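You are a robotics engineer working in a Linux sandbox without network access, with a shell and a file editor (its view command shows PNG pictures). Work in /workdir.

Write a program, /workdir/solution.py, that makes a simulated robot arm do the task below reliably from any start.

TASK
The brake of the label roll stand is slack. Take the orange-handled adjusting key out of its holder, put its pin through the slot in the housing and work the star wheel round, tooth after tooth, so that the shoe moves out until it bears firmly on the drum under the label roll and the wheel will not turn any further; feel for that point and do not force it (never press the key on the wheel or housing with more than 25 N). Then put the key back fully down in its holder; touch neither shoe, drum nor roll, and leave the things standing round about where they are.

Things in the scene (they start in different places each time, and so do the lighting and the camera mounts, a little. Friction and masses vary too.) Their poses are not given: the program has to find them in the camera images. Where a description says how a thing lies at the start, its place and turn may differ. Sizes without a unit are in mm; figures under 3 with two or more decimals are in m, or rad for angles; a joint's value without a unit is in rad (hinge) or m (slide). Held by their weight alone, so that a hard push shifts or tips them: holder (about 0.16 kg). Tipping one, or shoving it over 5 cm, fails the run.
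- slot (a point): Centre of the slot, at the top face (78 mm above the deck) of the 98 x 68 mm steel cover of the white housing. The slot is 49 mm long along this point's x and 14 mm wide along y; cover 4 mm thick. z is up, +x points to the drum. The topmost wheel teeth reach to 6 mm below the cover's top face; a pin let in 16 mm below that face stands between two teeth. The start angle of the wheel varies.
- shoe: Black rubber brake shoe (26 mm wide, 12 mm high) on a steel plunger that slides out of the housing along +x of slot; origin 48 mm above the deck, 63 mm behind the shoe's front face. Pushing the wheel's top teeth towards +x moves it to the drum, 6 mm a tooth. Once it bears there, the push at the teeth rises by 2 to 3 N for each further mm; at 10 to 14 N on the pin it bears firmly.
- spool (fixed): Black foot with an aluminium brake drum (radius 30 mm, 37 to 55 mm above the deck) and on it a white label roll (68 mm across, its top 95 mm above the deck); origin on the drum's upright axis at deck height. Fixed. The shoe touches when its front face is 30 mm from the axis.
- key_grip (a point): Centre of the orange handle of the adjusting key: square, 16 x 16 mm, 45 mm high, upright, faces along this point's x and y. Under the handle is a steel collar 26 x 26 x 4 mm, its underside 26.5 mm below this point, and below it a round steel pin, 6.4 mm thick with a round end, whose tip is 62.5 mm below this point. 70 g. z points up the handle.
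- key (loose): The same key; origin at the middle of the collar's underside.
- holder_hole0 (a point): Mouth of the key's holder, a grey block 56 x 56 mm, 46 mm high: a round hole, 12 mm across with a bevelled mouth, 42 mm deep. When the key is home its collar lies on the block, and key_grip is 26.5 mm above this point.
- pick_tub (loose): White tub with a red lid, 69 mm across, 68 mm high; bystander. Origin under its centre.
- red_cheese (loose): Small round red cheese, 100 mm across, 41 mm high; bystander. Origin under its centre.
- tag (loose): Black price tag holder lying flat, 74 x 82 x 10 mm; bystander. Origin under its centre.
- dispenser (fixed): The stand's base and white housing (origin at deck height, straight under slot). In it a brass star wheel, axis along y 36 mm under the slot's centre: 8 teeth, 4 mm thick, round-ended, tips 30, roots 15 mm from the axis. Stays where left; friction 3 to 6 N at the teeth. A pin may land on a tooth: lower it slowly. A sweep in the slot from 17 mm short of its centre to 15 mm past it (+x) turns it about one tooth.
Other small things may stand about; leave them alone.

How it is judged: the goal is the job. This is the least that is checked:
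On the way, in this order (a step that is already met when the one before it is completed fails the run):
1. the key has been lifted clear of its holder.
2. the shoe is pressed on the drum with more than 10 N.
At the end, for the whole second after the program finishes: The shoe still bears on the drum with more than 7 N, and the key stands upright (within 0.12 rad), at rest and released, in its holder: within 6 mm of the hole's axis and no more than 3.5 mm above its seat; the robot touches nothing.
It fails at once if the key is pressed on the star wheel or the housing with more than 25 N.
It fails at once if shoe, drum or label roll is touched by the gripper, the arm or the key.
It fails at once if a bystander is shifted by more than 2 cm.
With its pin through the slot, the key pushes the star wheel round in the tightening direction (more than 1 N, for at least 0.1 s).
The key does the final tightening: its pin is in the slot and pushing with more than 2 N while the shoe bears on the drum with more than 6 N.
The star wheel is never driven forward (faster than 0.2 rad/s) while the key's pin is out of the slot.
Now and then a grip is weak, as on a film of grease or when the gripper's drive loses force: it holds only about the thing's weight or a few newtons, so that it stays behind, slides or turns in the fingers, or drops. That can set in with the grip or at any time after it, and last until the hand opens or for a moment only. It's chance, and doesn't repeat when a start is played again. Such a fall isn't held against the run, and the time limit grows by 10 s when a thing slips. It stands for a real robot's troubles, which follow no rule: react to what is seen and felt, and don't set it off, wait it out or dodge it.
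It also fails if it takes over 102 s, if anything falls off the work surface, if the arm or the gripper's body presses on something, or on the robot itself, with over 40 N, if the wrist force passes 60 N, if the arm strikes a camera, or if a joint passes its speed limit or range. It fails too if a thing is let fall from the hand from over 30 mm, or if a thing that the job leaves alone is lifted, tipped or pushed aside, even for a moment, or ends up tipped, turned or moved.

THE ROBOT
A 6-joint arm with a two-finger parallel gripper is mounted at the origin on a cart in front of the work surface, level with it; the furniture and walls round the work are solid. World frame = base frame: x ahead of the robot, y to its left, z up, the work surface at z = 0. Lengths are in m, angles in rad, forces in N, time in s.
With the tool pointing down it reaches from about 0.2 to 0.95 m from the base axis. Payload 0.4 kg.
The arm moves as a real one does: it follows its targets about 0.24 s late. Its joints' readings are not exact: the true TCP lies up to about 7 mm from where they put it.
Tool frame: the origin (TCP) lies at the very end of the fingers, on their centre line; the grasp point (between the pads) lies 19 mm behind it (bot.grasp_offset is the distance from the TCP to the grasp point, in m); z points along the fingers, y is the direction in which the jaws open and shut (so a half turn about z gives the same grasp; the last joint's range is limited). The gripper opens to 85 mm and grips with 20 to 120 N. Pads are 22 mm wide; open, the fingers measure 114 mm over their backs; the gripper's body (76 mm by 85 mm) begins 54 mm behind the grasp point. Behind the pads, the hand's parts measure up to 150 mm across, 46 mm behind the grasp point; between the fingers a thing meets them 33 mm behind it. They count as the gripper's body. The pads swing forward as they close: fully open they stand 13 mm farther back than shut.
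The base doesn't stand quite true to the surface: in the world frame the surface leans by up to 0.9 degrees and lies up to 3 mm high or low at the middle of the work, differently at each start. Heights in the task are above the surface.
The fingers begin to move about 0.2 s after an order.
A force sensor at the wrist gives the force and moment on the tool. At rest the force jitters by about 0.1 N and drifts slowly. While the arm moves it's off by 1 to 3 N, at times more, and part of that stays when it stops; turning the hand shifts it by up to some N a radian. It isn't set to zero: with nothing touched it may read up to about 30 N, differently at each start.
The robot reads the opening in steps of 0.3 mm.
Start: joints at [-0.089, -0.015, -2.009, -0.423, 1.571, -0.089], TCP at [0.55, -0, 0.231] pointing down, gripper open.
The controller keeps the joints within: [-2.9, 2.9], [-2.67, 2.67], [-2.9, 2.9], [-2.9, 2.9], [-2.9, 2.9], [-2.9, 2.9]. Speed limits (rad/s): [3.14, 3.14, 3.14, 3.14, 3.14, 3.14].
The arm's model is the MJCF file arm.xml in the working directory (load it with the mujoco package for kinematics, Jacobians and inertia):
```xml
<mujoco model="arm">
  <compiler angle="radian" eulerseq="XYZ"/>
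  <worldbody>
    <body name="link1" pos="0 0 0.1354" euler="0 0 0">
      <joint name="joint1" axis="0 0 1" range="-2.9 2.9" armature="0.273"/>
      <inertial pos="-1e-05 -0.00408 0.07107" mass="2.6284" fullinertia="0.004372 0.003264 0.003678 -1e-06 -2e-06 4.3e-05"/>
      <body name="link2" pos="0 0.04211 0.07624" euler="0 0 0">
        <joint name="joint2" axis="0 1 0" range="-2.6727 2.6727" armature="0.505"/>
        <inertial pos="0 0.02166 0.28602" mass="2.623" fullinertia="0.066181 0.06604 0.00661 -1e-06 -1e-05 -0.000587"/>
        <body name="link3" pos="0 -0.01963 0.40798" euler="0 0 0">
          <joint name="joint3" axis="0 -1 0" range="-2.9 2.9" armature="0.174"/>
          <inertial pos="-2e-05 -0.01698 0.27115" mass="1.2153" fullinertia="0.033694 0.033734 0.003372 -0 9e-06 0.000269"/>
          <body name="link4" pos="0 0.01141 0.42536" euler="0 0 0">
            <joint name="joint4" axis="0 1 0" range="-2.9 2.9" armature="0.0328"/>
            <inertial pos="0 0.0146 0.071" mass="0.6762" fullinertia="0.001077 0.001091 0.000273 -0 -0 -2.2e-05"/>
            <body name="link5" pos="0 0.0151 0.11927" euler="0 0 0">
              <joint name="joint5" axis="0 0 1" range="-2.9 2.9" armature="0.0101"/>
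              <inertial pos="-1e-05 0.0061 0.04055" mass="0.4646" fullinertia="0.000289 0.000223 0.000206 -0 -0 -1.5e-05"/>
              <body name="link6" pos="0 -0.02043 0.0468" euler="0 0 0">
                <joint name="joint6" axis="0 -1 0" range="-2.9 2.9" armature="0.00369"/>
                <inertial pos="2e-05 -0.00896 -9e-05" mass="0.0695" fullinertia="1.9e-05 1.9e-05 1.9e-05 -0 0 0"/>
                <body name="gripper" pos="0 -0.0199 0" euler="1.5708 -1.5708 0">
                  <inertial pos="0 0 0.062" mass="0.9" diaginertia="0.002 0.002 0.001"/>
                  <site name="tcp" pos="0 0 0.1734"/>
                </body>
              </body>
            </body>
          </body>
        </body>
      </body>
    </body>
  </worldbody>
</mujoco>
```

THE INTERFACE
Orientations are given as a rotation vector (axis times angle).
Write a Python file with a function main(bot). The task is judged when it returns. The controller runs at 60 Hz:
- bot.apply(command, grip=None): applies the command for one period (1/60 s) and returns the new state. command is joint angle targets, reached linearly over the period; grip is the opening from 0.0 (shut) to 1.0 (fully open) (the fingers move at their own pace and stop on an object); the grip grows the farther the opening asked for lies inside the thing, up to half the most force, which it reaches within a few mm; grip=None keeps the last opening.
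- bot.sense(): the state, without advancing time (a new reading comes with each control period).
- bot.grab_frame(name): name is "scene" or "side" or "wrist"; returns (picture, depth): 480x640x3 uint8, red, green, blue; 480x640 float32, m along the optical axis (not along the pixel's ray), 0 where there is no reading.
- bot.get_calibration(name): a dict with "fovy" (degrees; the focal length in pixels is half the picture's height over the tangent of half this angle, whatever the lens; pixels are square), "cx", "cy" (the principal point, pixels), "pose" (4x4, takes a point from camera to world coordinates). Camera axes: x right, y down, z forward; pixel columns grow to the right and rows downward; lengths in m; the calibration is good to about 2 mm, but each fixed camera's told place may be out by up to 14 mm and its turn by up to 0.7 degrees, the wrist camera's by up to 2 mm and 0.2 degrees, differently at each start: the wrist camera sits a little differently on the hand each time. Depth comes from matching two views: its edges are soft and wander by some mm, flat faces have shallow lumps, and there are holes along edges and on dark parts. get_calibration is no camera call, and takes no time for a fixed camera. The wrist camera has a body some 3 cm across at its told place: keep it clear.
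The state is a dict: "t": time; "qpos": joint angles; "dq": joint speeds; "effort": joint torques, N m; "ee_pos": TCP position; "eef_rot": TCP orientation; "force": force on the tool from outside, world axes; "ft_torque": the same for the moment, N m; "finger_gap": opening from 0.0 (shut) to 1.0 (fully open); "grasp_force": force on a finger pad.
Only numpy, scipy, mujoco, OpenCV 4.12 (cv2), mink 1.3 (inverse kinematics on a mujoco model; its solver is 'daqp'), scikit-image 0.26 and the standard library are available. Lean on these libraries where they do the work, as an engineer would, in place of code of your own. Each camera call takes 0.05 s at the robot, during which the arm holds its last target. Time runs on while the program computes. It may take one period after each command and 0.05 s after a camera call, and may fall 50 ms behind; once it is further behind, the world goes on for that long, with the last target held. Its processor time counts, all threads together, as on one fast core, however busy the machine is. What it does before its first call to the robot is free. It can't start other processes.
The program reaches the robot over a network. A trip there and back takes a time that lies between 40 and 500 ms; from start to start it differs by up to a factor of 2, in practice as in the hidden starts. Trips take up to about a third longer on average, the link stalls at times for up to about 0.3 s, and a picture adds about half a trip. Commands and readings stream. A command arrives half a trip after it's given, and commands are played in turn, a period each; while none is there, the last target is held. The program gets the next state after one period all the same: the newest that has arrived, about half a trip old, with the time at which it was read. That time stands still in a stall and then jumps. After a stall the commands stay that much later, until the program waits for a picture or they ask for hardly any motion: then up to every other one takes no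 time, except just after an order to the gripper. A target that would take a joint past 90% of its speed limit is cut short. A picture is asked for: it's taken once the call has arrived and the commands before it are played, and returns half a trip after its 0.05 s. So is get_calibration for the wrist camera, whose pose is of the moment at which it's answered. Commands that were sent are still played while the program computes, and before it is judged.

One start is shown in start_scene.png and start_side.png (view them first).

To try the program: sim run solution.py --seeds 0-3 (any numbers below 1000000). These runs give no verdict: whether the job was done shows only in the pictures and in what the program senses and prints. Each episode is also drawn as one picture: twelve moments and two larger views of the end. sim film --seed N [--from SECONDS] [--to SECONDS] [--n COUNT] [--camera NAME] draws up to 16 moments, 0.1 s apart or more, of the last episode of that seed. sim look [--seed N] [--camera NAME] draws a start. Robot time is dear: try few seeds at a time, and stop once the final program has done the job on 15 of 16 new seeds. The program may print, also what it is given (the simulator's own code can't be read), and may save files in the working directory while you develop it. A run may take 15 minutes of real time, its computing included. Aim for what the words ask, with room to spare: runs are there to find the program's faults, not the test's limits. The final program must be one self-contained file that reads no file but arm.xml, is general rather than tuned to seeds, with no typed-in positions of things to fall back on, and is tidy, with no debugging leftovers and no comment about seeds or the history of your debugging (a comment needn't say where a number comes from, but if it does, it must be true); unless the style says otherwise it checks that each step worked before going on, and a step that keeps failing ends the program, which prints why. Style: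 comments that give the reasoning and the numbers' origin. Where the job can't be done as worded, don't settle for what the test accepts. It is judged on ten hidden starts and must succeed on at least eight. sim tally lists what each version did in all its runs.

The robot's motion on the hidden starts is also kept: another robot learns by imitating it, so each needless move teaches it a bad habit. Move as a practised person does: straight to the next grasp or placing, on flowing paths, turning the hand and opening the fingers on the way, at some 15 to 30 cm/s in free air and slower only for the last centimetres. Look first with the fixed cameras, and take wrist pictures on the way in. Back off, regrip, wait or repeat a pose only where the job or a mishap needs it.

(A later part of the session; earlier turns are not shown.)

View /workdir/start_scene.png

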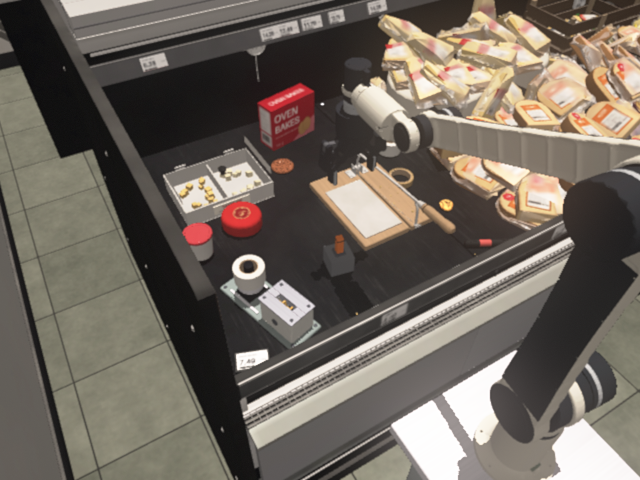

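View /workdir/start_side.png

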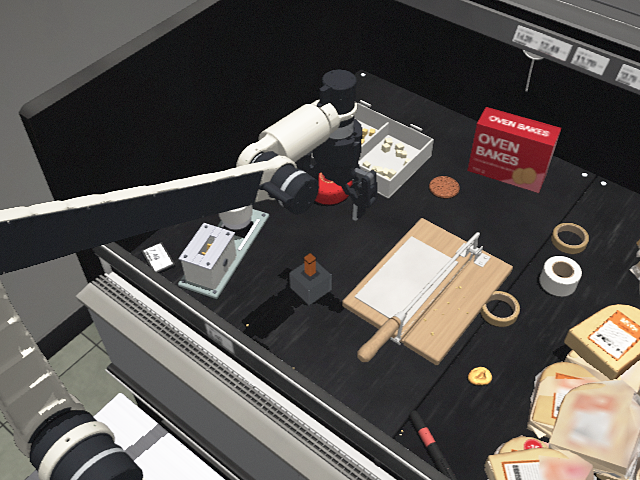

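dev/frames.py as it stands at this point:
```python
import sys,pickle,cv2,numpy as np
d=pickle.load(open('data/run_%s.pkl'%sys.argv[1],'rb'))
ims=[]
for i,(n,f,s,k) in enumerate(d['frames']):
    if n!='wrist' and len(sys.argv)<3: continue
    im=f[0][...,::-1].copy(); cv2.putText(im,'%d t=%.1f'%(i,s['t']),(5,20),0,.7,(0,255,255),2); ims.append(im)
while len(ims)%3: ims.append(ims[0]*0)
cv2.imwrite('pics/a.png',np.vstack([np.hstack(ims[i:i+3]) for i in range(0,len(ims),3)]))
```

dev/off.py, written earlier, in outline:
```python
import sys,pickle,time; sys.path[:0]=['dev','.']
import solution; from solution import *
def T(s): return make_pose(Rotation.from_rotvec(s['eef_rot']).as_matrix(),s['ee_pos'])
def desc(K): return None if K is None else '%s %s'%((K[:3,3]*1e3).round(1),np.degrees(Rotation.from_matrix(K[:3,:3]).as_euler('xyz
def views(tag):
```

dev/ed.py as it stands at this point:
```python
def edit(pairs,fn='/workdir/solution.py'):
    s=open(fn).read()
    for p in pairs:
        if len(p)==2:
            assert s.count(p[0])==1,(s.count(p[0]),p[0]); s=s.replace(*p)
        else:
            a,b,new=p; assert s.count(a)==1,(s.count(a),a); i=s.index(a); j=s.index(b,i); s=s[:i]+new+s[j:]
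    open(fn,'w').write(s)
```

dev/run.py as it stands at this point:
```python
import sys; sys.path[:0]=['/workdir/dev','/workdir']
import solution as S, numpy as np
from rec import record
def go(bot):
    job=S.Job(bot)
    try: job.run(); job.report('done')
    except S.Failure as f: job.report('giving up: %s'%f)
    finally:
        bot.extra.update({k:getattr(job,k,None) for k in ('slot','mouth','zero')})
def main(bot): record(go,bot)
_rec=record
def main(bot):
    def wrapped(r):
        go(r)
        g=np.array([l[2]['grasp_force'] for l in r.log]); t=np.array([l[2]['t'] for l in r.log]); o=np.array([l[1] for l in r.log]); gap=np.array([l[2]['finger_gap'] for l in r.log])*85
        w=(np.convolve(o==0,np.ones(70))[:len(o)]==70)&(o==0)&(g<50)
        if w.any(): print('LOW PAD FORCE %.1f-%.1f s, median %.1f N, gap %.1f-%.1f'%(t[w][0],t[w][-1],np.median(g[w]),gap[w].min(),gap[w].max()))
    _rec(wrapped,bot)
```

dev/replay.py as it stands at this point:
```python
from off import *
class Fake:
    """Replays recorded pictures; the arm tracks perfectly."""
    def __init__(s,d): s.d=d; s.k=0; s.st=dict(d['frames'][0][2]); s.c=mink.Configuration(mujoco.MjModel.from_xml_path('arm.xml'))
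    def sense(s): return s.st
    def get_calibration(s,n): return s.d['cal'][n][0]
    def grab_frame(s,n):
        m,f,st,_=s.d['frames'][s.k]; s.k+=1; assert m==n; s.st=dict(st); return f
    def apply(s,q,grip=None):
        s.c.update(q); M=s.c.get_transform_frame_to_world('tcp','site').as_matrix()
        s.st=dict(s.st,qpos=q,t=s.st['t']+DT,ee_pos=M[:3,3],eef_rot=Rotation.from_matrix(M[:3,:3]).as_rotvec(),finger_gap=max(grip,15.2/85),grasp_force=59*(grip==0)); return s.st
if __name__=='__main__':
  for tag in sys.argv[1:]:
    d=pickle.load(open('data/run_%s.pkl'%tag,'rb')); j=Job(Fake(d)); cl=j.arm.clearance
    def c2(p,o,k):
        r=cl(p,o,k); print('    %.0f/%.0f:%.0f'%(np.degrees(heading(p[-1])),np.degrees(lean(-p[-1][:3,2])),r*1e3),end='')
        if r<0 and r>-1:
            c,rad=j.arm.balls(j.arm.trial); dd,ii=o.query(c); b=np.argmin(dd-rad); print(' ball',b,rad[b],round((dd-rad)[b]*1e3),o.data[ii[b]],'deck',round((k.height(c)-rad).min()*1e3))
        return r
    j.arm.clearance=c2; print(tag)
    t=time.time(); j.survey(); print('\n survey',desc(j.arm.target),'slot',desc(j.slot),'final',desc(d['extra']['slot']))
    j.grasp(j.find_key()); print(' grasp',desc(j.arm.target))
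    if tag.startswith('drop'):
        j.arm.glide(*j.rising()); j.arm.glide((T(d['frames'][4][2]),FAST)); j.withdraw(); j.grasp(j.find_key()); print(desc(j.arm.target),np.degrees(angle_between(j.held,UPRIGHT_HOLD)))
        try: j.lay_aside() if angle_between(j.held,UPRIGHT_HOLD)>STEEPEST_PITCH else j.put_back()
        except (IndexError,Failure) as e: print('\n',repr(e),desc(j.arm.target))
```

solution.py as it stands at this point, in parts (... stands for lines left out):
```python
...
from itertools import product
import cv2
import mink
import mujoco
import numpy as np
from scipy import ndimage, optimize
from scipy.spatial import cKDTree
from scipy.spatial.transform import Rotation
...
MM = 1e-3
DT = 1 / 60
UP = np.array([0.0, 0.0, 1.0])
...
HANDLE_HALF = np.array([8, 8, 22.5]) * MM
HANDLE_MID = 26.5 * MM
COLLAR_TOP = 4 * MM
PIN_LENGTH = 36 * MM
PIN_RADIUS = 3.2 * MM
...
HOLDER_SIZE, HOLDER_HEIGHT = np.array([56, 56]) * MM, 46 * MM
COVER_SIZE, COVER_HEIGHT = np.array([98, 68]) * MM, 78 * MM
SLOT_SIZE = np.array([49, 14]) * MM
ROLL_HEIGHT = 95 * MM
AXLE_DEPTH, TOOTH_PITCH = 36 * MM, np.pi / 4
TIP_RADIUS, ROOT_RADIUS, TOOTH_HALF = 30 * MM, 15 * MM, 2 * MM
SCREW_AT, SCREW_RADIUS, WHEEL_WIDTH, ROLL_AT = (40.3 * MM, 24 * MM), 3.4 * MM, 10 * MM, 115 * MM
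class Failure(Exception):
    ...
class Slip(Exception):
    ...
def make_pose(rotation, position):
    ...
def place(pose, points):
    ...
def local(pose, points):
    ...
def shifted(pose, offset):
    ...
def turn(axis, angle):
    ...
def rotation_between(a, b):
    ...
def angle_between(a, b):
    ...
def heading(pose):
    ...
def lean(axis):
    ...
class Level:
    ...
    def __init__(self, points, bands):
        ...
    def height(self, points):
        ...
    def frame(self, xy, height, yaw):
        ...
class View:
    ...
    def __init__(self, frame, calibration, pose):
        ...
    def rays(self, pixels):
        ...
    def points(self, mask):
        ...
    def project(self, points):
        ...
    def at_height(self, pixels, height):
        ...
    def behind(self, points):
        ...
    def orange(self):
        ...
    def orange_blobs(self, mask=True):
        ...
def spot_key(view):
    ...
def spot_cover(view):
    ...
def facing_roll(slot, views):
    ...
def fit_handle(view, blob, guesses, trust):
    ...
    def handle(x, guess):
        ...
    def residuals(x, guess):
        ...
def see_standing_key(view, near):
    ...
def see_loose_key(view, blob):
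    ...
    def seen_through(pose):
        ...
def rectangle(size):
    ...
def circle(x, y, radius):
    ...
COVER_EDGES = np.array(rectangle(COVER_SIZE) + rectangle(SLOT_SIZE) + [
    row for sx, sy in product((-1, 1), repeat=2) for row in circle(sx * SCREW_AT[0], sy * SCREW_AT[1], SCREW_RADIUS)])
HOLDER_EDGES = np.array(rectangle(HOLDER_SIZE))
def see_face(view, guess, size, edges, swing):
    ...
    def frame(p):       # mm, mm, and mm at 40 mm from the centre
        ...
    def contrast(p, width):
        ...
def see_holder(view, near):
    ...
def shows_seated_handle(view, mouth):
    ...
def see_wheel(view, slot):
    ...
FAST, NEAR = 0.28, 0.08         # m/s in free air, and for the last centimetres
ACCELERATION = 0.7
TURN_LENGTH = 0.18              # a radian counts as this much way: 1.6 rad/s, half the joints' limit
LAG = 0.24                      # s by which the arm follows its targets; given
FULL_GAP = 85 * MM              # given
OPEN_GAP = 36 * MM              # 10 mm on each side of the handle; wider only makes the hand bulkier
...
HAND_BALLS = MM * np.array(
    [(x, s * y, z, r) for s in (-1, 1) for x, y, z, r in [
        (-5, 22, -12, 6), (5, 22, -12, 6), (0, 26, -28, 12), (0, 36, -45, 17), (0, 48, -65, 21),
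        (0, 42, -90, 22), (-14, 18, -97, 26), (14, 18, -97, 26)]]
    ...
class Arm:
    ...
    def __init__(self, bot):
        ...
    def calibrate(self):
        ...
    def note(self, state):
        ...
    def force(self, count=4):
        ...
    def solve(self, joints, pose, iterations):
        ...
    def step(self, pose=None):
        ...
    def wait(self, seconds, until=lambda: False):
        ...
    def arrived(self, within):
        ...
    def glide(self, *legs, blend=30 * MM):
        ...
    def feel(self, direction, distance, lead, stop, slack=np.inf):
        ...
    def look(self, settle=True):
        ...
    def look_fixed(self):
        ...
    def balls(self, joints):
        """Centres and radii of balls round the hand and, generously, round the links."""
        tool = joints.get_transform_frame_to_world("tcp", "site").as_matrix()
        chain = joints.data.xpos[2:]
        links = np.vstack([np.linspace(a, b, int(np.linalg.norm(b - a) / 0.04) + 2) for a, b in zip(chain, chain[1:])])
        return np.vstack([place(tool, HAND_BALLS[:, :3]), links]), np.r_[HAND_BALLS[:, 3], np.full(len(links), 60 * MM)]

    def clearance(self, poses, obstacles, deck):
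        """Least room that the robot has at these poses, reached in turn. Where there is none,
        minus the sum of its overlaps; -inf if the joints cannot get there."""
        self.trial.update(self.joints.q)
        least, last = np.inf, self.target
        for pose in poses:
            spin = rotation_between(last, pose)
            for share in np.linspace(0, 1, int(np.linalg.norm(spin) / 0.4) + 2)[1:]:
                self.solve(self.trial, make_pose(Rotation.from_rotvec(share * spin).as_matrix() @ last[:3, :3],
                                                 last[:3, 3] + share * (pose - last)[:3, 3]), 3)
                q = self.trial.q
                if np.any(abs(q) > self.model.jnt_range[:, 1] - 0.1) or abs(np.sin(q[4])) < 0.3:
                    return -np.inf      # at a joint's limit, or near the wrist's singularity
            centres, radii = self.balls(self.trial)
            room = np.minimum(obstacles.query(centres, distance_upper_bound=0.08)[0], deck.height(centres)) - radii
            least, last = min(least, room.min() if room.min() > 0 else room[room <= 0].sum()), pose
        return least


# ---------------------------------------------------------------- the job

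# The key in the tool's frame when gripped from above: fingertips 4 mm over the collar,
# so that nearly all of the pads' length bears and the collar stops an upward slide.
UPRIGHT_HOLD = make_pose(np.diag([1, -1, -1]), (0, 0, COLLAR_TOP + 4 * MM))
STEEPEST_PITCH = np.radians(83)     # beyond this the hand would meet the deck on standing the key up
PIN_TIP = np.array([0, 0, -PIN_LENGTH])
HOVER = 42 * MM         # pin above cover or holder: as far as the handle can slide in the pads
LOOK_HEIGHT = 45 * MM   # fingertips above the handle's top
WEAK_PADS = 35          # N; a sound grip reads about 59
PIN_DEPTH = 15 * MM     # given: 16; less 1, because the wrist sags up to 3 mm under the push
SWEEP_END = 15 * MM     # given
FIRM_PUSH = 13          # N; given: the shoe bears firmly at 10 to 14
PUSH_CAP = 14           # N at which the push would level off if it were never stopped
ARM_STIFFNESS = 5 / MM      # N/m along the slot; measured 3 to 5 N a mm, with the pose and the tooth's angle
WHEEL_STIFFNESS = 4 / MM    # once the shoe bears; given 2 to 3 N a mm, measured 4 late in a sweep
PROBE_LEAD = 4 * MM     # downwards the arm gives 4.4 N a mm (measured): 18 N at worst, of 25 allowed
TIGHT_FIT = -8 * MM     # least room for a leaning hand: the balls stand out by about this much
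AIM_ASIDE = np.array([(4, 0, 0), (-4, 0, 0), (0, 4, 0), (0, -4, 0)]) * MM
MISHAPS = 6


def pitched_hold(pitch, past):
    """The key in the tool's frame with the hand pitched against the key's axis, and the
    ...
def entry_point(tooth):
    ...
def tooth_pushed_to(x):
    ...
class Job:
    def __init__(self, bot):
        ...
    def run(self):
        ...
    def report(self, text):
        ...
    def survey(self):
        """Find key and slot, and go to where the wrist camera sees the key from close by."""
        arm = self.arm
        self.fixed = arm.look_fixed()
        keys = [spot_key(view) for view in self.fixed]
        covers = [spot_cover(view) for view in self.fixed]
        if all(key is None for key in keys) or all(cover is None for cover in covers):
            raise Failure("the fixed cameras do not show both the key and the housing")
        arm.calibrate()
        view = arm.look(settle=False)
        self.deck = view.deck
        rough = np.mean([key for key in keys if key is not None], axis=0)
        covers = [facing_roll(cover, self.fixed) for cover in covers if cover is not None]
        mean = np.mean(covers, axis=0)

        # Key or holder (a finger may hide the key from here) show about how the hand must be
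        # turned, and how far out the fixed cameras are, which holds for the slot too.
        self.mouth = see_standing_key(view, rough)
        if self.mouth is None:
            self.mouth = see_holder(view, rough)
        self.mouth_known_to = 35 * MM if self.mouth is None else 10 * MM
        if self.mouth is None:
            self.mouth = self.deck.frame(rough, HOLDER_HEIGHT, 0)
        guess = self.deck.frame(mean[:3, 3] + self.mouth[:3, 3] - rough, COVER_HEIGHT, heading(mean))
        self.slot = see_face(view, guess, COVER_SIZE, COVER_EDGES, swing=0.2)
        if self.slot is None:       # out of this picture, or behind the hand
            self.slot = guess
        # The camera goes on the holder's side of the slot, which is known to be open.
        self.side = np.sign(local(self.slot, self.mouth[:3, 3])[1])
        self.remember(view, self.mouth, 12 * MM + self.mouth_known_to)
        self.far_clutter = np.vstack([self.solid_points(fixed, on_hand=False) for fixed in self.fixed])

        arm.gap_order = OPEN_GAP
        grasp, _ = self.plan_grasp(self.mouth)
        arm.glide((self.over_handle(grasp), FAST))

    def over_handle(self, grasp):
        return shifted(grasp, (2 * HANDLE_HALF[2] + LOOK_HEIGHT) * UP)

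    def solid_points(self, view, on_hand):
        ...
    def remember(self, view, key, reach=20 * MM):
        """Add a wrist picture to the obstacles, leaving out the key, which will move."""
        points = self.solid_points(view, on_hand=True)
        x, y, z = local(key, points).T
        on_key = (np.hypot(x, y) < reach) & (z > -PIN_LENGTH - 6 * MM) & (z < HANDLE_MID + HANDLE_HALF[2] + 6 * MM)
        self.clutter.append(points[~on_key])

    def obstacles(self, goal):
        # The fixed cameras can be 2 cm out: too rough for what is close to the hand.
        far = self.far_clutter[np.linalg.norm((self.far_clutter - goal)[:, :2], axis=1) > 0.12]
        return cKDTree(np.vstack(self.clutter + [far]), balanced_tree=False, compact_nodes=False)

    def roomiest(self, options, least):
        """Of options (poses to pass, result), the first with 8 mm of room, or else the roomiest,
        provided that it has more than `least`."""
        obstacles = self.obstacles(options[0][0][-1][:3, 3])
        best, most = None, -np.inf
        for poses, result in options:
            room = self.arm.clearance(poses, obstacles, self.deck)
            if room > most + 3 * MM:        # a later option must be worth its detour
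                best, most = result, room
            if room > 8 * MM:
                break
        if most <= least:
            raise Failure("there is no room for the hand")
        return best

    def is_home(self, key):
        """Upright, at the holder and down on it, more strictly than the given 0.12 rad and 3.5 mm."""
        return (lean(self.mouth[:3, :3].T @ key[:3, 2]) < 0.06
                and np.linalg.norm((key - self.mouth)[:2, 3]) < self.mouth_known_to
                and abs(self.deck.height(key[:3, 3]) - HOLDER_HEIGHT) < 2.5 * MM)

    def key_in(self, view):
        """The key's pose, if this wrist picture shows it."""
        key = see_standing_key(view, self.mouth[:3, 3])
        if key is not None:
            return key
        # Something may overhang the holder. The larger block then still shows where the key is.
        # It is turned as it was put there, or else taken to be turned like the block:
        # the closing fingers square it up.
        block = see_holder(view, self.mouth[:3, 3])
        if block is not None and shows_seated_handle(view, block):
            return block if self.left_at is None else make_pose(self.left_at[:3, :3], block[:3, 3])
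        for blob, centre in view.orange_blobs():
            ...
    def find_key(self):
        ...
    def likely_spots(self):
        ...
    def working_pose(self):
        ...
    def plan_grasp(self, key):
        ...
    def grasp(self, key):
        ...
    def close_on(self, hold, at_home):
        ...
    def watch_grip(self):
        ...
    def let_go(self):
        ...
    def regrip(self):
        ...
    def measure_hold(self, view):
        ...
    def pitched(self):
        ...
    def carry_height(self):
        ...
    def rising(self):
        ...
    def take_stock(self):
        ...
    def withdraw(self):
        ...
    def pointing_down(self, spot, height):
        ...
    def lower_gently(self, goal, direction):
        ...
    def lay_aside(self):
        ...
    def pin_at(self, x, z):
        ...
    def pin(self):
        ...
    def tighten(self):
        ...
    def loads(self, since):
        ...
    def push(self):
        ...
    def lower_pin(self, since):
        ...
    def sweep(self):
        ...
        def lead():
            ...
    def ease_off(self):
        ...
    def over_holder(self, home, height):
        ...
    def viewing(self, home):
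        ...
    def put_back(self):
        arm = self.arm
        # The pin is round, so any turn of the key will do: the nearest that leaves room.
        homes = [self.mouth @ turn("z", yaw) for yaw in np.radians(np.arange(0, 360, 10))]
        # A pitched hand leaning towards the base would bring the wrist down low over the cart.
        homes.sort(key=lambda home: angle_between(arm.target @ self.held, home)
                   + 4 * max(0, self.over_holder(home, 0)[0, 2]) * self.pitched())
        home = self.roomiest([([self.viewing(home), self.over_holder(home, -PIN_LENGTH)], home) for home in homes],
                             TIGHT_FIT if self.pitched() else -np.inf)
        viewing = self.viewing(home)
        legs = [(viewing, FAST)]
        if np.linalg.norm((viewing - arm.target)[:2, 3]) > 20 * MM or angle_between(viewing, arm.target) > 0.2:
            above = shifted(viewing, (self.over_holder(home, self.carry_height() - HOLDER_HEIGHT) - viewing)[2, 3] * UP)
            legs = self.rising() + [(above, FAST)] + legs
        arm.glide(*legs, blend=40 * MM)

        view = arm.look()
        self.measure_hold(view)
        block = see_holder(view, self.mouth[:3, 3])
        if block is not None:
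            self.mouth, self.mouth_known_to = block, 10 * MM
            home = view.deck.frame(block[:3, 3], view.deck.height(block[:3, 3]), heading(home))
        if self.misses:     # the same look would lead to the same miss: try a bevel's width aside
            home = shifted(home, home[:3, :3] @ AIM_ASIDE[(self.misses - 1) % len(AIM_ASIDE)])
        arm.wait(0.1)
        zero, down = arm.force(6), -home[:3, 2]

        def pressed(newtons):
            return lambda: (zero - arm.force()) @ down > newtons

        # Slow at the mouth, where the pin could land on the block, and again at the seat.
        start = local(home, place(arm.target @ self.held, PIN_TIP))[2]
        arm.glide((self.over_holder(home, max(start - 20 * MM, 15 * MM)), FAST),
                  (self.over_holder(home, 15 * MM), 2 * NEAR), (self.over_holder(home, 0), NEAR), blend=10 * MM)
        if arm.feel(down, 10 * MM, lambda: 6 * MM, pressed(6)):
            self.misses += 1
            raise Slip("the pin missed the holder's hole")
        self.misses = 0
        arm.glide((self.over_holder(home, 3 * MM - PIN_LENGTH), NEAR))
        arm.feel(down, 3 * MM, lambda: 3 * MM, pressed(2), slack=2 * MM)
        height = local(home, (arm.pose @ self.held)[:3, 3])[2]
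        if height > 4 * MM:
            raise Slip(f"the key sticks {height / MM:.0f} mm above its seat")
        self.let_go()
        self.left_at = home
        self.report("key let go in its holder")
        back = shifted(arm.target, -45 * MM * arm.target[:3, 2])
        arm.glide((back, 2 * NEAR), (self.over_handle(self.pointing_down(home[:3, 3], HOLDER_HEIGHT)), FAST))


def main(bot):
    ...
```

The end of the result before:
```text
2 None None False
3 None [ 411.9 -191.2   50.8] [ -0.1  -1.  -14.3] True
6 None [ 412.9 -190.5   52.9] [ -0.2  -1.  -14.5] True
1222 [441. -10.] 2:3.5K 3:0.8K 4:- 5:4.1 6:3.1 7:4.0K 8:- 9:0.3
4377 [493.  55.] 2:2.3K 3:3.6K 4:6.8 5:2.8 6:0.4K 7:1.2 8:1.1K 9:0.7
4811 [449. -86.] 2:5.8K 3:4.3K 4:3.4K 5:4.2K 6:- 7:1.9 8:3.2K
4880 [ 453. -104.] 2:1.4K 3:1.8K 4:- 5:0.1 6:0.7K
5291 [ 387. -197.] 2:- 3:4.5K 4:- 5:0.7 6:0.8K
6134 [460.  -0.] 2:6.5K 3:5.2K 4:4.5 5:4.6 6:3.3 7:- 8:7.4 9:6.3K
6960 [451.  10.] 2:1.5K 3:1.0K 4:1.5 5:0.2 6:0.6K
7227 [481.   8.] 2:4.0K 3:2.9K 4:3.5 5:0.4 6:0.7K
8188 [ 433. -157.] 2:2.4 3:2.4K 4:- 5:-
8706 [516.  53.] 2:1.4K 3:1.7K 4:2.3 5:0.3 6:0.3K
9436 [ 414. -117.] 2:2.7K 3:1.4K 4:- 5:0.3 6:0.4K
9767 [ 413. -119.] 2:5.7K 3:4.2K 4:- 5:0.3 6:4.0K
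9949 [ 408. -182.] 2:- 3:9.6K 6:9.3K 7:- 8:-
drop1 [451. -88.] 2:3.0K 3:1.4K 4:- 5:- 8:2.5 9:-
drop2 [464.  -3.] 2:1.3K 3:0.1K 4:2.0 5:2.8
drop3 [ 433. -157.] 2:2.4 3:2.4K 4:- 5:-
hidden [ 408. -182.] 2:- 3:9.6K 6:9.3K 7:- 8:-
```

```bash
cd /workdir; OMP_NUM_THREADS=1 python dev/replay.py 5291 9436 9767 hidden 2>&1; python dev/frames.py 5291; cat > dev/t7.py <<'E'
from off import *
for tag,i in (('5291',3),('hidden',3),('hidden',8),('9436',3),('9767',3)):
    d,V,S=views(tag); v=V[i]; p=v.points(v.depth>0); p=p[(p[:,2]<S[i][2,3]-.005)]; h=v.deck.height(p)
    print(tag,[(int(x*1e3),int(np.percentile(h[m],90)*1e3)) for x in np.arange(.28,.36,.008) if (m:=abs(p[:,0]-x)<.003).sum()>50])
E
python dev/t7.py
```

View /workdir/pics/a.png

```text
5291
    0/1:29
 survey [ 388.2 -195.   143.4] [179.7  -0.7   0. ] slot [443.  104.5  76.3] [-0.5 -0.5 16.6] final [443.7 108.9  76.5] [-0.3 -0.4 16.5]
    -81/1:-23 ball 4 0.021 -9 [ 0.427 -0.184  0.126] deck 60
    9/1:-7 ball 7 0.026000000000000002 -7 [ 0.401 -0.179  0.133] deck 60
    -171/1:-7 ball 14 0.026000000000000002 -7 [ 0.401 -0.179  0.133] deck 60
    99/1:-23 ball 12 0.021 -9 [ 0.427 -0.184  0.126] deck 60
  5.3 s  key gripped
 grasp [ 384.4 -200.4   53.5] [179.4  -0.5   9.4]
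9436
    -89/1:14
 survey [ 413.1 -114.7  143.9] [-179.7    0.8  -89.1] slot [476.4 150.   81.6] [ 0.9 -0.2 -5.3] final [478.6 151.8  81.1] [ 1.1 -0.5 -5.5]
    -89/1:13  4.7 s  key gripped
 grasp [ 413.6 -116.6   53.2] [-179.4    0.8  -89.2]
9767
    -88/1:14
 survey [ 411.2 -124.   146.4] [179.8   0.6 -87.7] slot [468.3  78.6  82.3] [0.6 0.2 6.3] final [471.5  80.7  82.3] [0.5 0.1 6.4]
    -96/0:8  5.6 s  key gripped
 grasp [ 413.6 -123.    57.5] [179.9   0.3 -95.9]
hidden
    0/1:18
 survey [ 408.4 -182.2  148.2] [179.8  -0.9   0. ] slot [444.5 239.3  81.2] [-0.6 -0.7 27.7] final [444.5 239.3  81.2] [-0.6 -0.7 27.7]
    -15/1:-16 ball 6 0.026000000000000002 -9 [ 0.404 -0.17   0.139] deck 60
    -105/1:-14 ball 14 0.026000000000000002 -8 [ 0.402 -0.17   0.138] deck 60
    75/1:-14 ball 7 0.026000000000000002 -8 [ 0.402 -0.17   0.138] deck 60
    165/1:-inf  5.1 s  key gripped
 grasp [ 412.  -190.9   59.1] [179.9  -1.  -14.5]
5291 [(280, -2), (288, -3), (296, -3), (304, 114), (312, 114), (320, 110), (328, 16), (336, 12), (344, 1), (352, 1)]
hidden [(280, 0), (288, -3), (296, -3), (304, 1), (312, 113), (320, 107), (328, 17), (336, 13), (344, 1), (352, 1)]
hidden [(280, -2), (288, 0), (296, -2), (304, 111), (312, 114), (320, 113), (328, 71), (336, 13), (344, 5), (352, 0)]
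9436 [(288, 92), (296, 2), (304, 112), (312, 114), (320, 114), (328, 75), (336, 13), (344, 4), (352, 0)]
9767 [(280, 82), (288, 93), (296, 1), (304, 113), (312, 114), (320, 114), (328, 83), (336, 13), (344, 2), (352, 1)]
```

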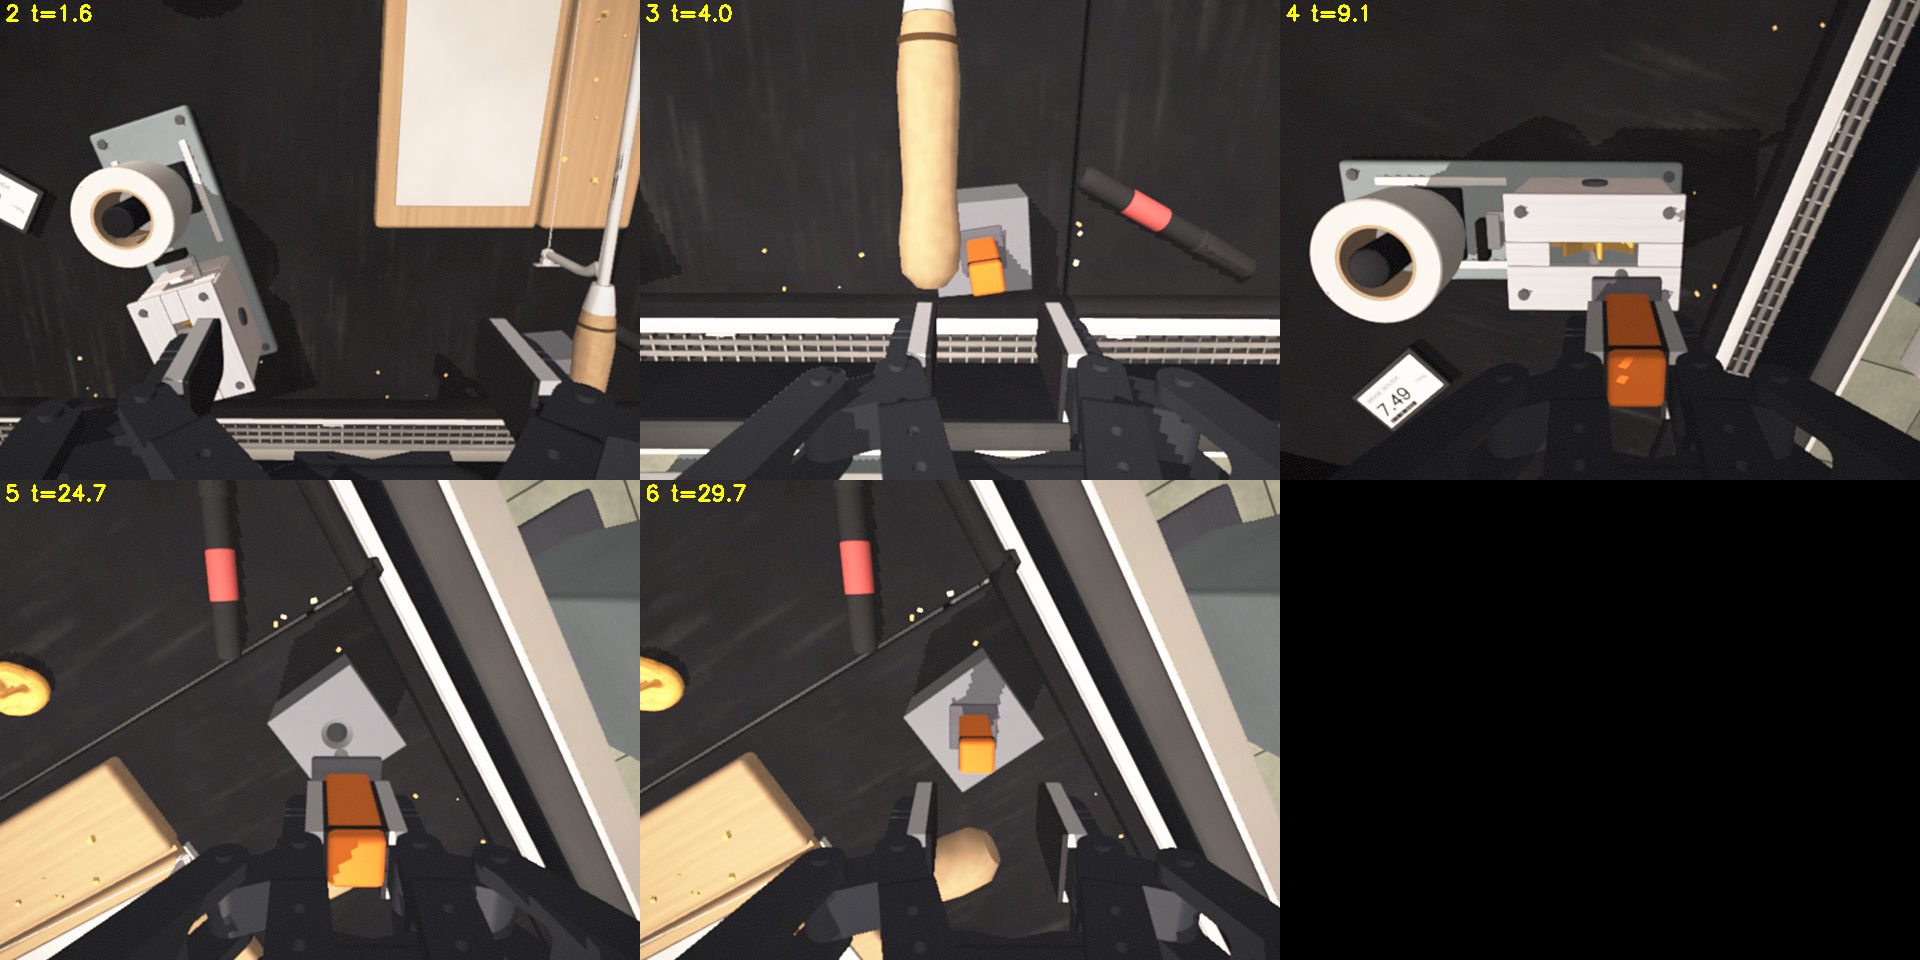

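```bash
cd /workdir; python - <<'E'
import sys; sys.path.insert(0,'dev')
from ed import edit
edit([
("    def clearance(self","\n\n# ---------------------------------------------------------------- the job",'''    def try_out(self, poses):
        """The balls at each of these poses, reached in turn; None if the joints cannot get there."""
        self.trial.update(self.joints.q)
        balls, last = [], self.target
        for pose in poses:
            spin = rotation_between(last, pose)
            for share in np.linspace(0, 1, int(np.linalg.norm(spin) / 0.4) + 2)[1:]:
                self.solve(self.trial, make_pose(Rotation.from_rotvec(share * spin).as_matrix() @ last[:3, :3],
                                                 last[:3, 3] + share * (pose - last)[:3, 3]), 3)
                q = self.trial.q
                if np.any(abs(q) > self.model.jnt_range[:, 1] - 0.1) or abs(np.sin(q[4])) < 0.3:
                    return None     # at a joint's limit, or near the wrist's singularity
            balls.append(self.balls(self.trial))
            last = pose
        return [np.concatenate(part) for part in zip(*balls)]
'''),
("    def obstacles(self","    def is_home",'''    def roomiest(self, options, least):
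        """Of options (poses to pass, result), the first with ROOM to spare, or else the roomiest,
        provided that it has more than `least`. Overlaps add up as negative room."""
        goal = options[0][0][-1][:3, 3]
        # The fixed cameras can be 2 cm out: too rough for what is close to the hand.
        far = self.far_clutter[np.linalg.norm((self.far_clutter - goal)[:, :2], axis=1) > 0.12]
        points = np.vstack(self.clutter + [far])
        everything, front = (cKDTree(p, balanced_tree=False, compact_nodes=False)
                             for p in (points, points[points[:, 0] < self.front]))
        best, most = None, -np.inf
        for poses, result in options:
            balls = self.arm.try_out(poses)
            if balls is None:
                continue
            centres, radii = balls
            gaps = np.minimum(everything.query(centres, distance_upper_bound=0.08)[0], self.deck.height(centres)) - radii
            room = gaps.min() if gaps.min() > 0 else gaps[gaps <= 0].sum()
            # Where no option is clear of all the clutter, the counter's solid front comes first.
            room += 20 * min((front.query(centres, distance_upper_bound=0.08)[0] - radii).min() - ROOM, 0)
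            if room > most + 3 * MM:        # a later option must be worth its detour
                best, most = result, room
            if room > ROOM:
                break
        if most <= least:
            raise Failure("there is no room for the hand")
        return best

'''),
("TIGHT_FIT = -8","ROOM = 8 * MM           # wanted between robot and obstacles: a few times the wrist camera's error\nTIGHT_FIT = -8"),
("        # The camera goes on","        self.remember(view, self.mouth",'''        # At the slot the camera goes on the side towards the robot's middle, away from the wall.
        self.side = -np.sign(self.slot[1, 3] * self.slot[1, 1])
'''),
("\n        arm.gap_order = OPEN_GAP\n        grasp, _",'''        # The counter's front rail is the fullest crosswise row of tall points before the holder.
        tall = self.far_clutter[self.deck.height(self.far_clutter) > 60 * MM, 0]
        counts, rows = np.histogram(tall, np.arange(0, self.mouth[0, 3], 0.01))
        self.front = rows[np.argmax(counts)] + 45 * MM      # its thickness and those cameras' error

        arm.gap_order = OPEN_GAP
        grasp, _'''),
('''        homes = [self.mouth @ turn("z", yaw) for yaw in np.radians(np.arange(0, 360, 10))]''',
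'''        now = heading(arm.target @ self.held) - heading(self.mouth)
        homes = [self.mouth @ turn("z", now + yaw) for yaw in np.radians(np.arange(0, 360, 15))]'''),
])
s=open('dev/replay.py').read()
i=s.index("; cl=j.arm.clearance"); k=s.index("print(tag)")
s=s[:i]+"\n    "+s[k:]
s=s.replace("print(' grasp',desc(j.arm.target))","""print(' grasp',desc(j.arm.target),'front',j.front)
    if not tag.startswith('drop'):
        j.arm.glide(*j.rising(),(j.pin_at(0,-.015),FAST)); j.arm.look=None; t=time.time()
        try: j.put_back()
        except TypeError: print(' back',desc(j.arm.target),round(time.time()-t,2))""")
open('dev/replay.py','w').write(s)
E
OMP_NUM_THREADS=1 python dev/replay.py 5291 9436 9767 hidden 4880 drop2 2>&1; sim run dev/run.py --seeds 11,12
```

```text
5291

 survey [ 388.2 -195.   143.4] [179.7  -0.7   0. ] slot [443.  104.5  76.3] [-0.5 -0.5 16.6] final [443.7 108.9  76.5] [-0.3 -0.4 16.5]
  5.3 s  key gripped
 grasp [ 384.4 -200.4   53.5] [179.4  -0.5   9.4] front 0.345
 back [ 383.4 -199.6  143.5] [-179.2    0.1 -133.4] 0.09
9436

 survey [ 413.1 -114.7  143.9] [-179.7    0.8  -89.1] slot [476.4 150.   81.6] [ 0.9 -0.2 -5.3] final [478.6 151.8  81.1] [ 1.1 -0.5 -5.5]
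  4.7 s  key gripped
 grasp [ 413.6 -116.6   53.2] [-179.4    0.8  -89.2] front 0.33499999999999996
 back [ 412.7 -118.   143.2] [-179.5    0.9  -95.3] 0.04
9767

 survey [ 411.2 -124.   146.4] [179.8   0.6 -87.7] slot [468.3  78.6  82.3] [0.6 0.2 6.3] final [471.5  80.7  82.3] [0.5 0.1 6.4]
  5.6 s  key gripped
 grasp [ 413.6 -123.    57.5] [179.9   0.3 -95.9] front 0.345
 back [ 413.7 -123.5  147.5] [180.    0.3 -83.7] 0.04
hidden

 survey [ 408.4 -182.2  148.2] [179.8  -0.9   0. ] slot [444.5 239.3  81.2] [-0.6 -0.7 27.7] final [444.5 239.3  81.2] [-0.6 -0.7 27.7]
  6.1 s  key gripped
 grasp [ 412.  -190.9   59.1] [-179.    -0.1 -104.5] front 0.345
 back [ 410.6 -190.4  149.1] [-179.    -0.  -107.3] 0.09
4880

 survey [ 454.6 -104.6  148.4] [179.6   0.1 -95.9] slot [511.2 156.4  82.4] [ 0.3  0.3 35.8] final [512.9 158.3  82.1] [ 0.4  0.2 36. ]
  5.1 s  key gripped
 grasp [ 454.7 -103.8   58.6] [ 179.7   -0.  -103.3] front 0.355
 back [ 455.2 -104.   148.6] [179.8   0.3 -54.2] 0.07
drop2

 survey [465.2  -2.6 152. ] [180.    0.4 -27.1] slot [578.4 129.9  86.2] [ 0.4  0.2 19.6] final [570.9 131.1  86.4] [ 0.4  0.2 19.2]
  4.6 s  key gripped
 grasp [464.5  -2.6  61.8] [-179.8    0.4  -28.9] front 0.355
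 13.7 s  key gripped
[497.5 110.9  12.5] [177.6  -8.8  41.8] 105.00000000000001
 18.2 s  key laid on open deck
seed 11: ran (31.03 s, 0.6 s of it while the program computed)
  peaks (forces smoothed over 0.04 s; joint_speed as a share of its limit): {'wrist_N': 14.17, 'joint_speed': 0.48}
  printed:
      5.7 s  key gripped
     15.5 s  one tooth on, at 4.2 N
     21.1 s  the shoe bears firmly, with 13.0 N on the pin
     27.9 s  key let go in its holder
     29.5 s  done
    tag 5291
seed 12: ran (39.69 s, 0.49 s of it while the program computed)
  peaks (forces smoothed over 0.04 s; joint_speed as a share of its limit): {'wrist_N': 13.33, 'joint_speed': 0.49}
  printed:
      6.7 s  key gripped
     16.8 s  one tooth on, at 4.0 N
     22.1 s  one tooth on, at 4.7 N
     29.3 s  the shoe bears firmly, with 13.1 N on the pin
     36.6 s  key let go in its holder
     38.2 s  done
    tag 9949
seed 11 drawn, picture: /workdir/pics/film_24_11.png
seed 12 drawn, picture: /workdir/pics/film_24_12.png
2 run
```

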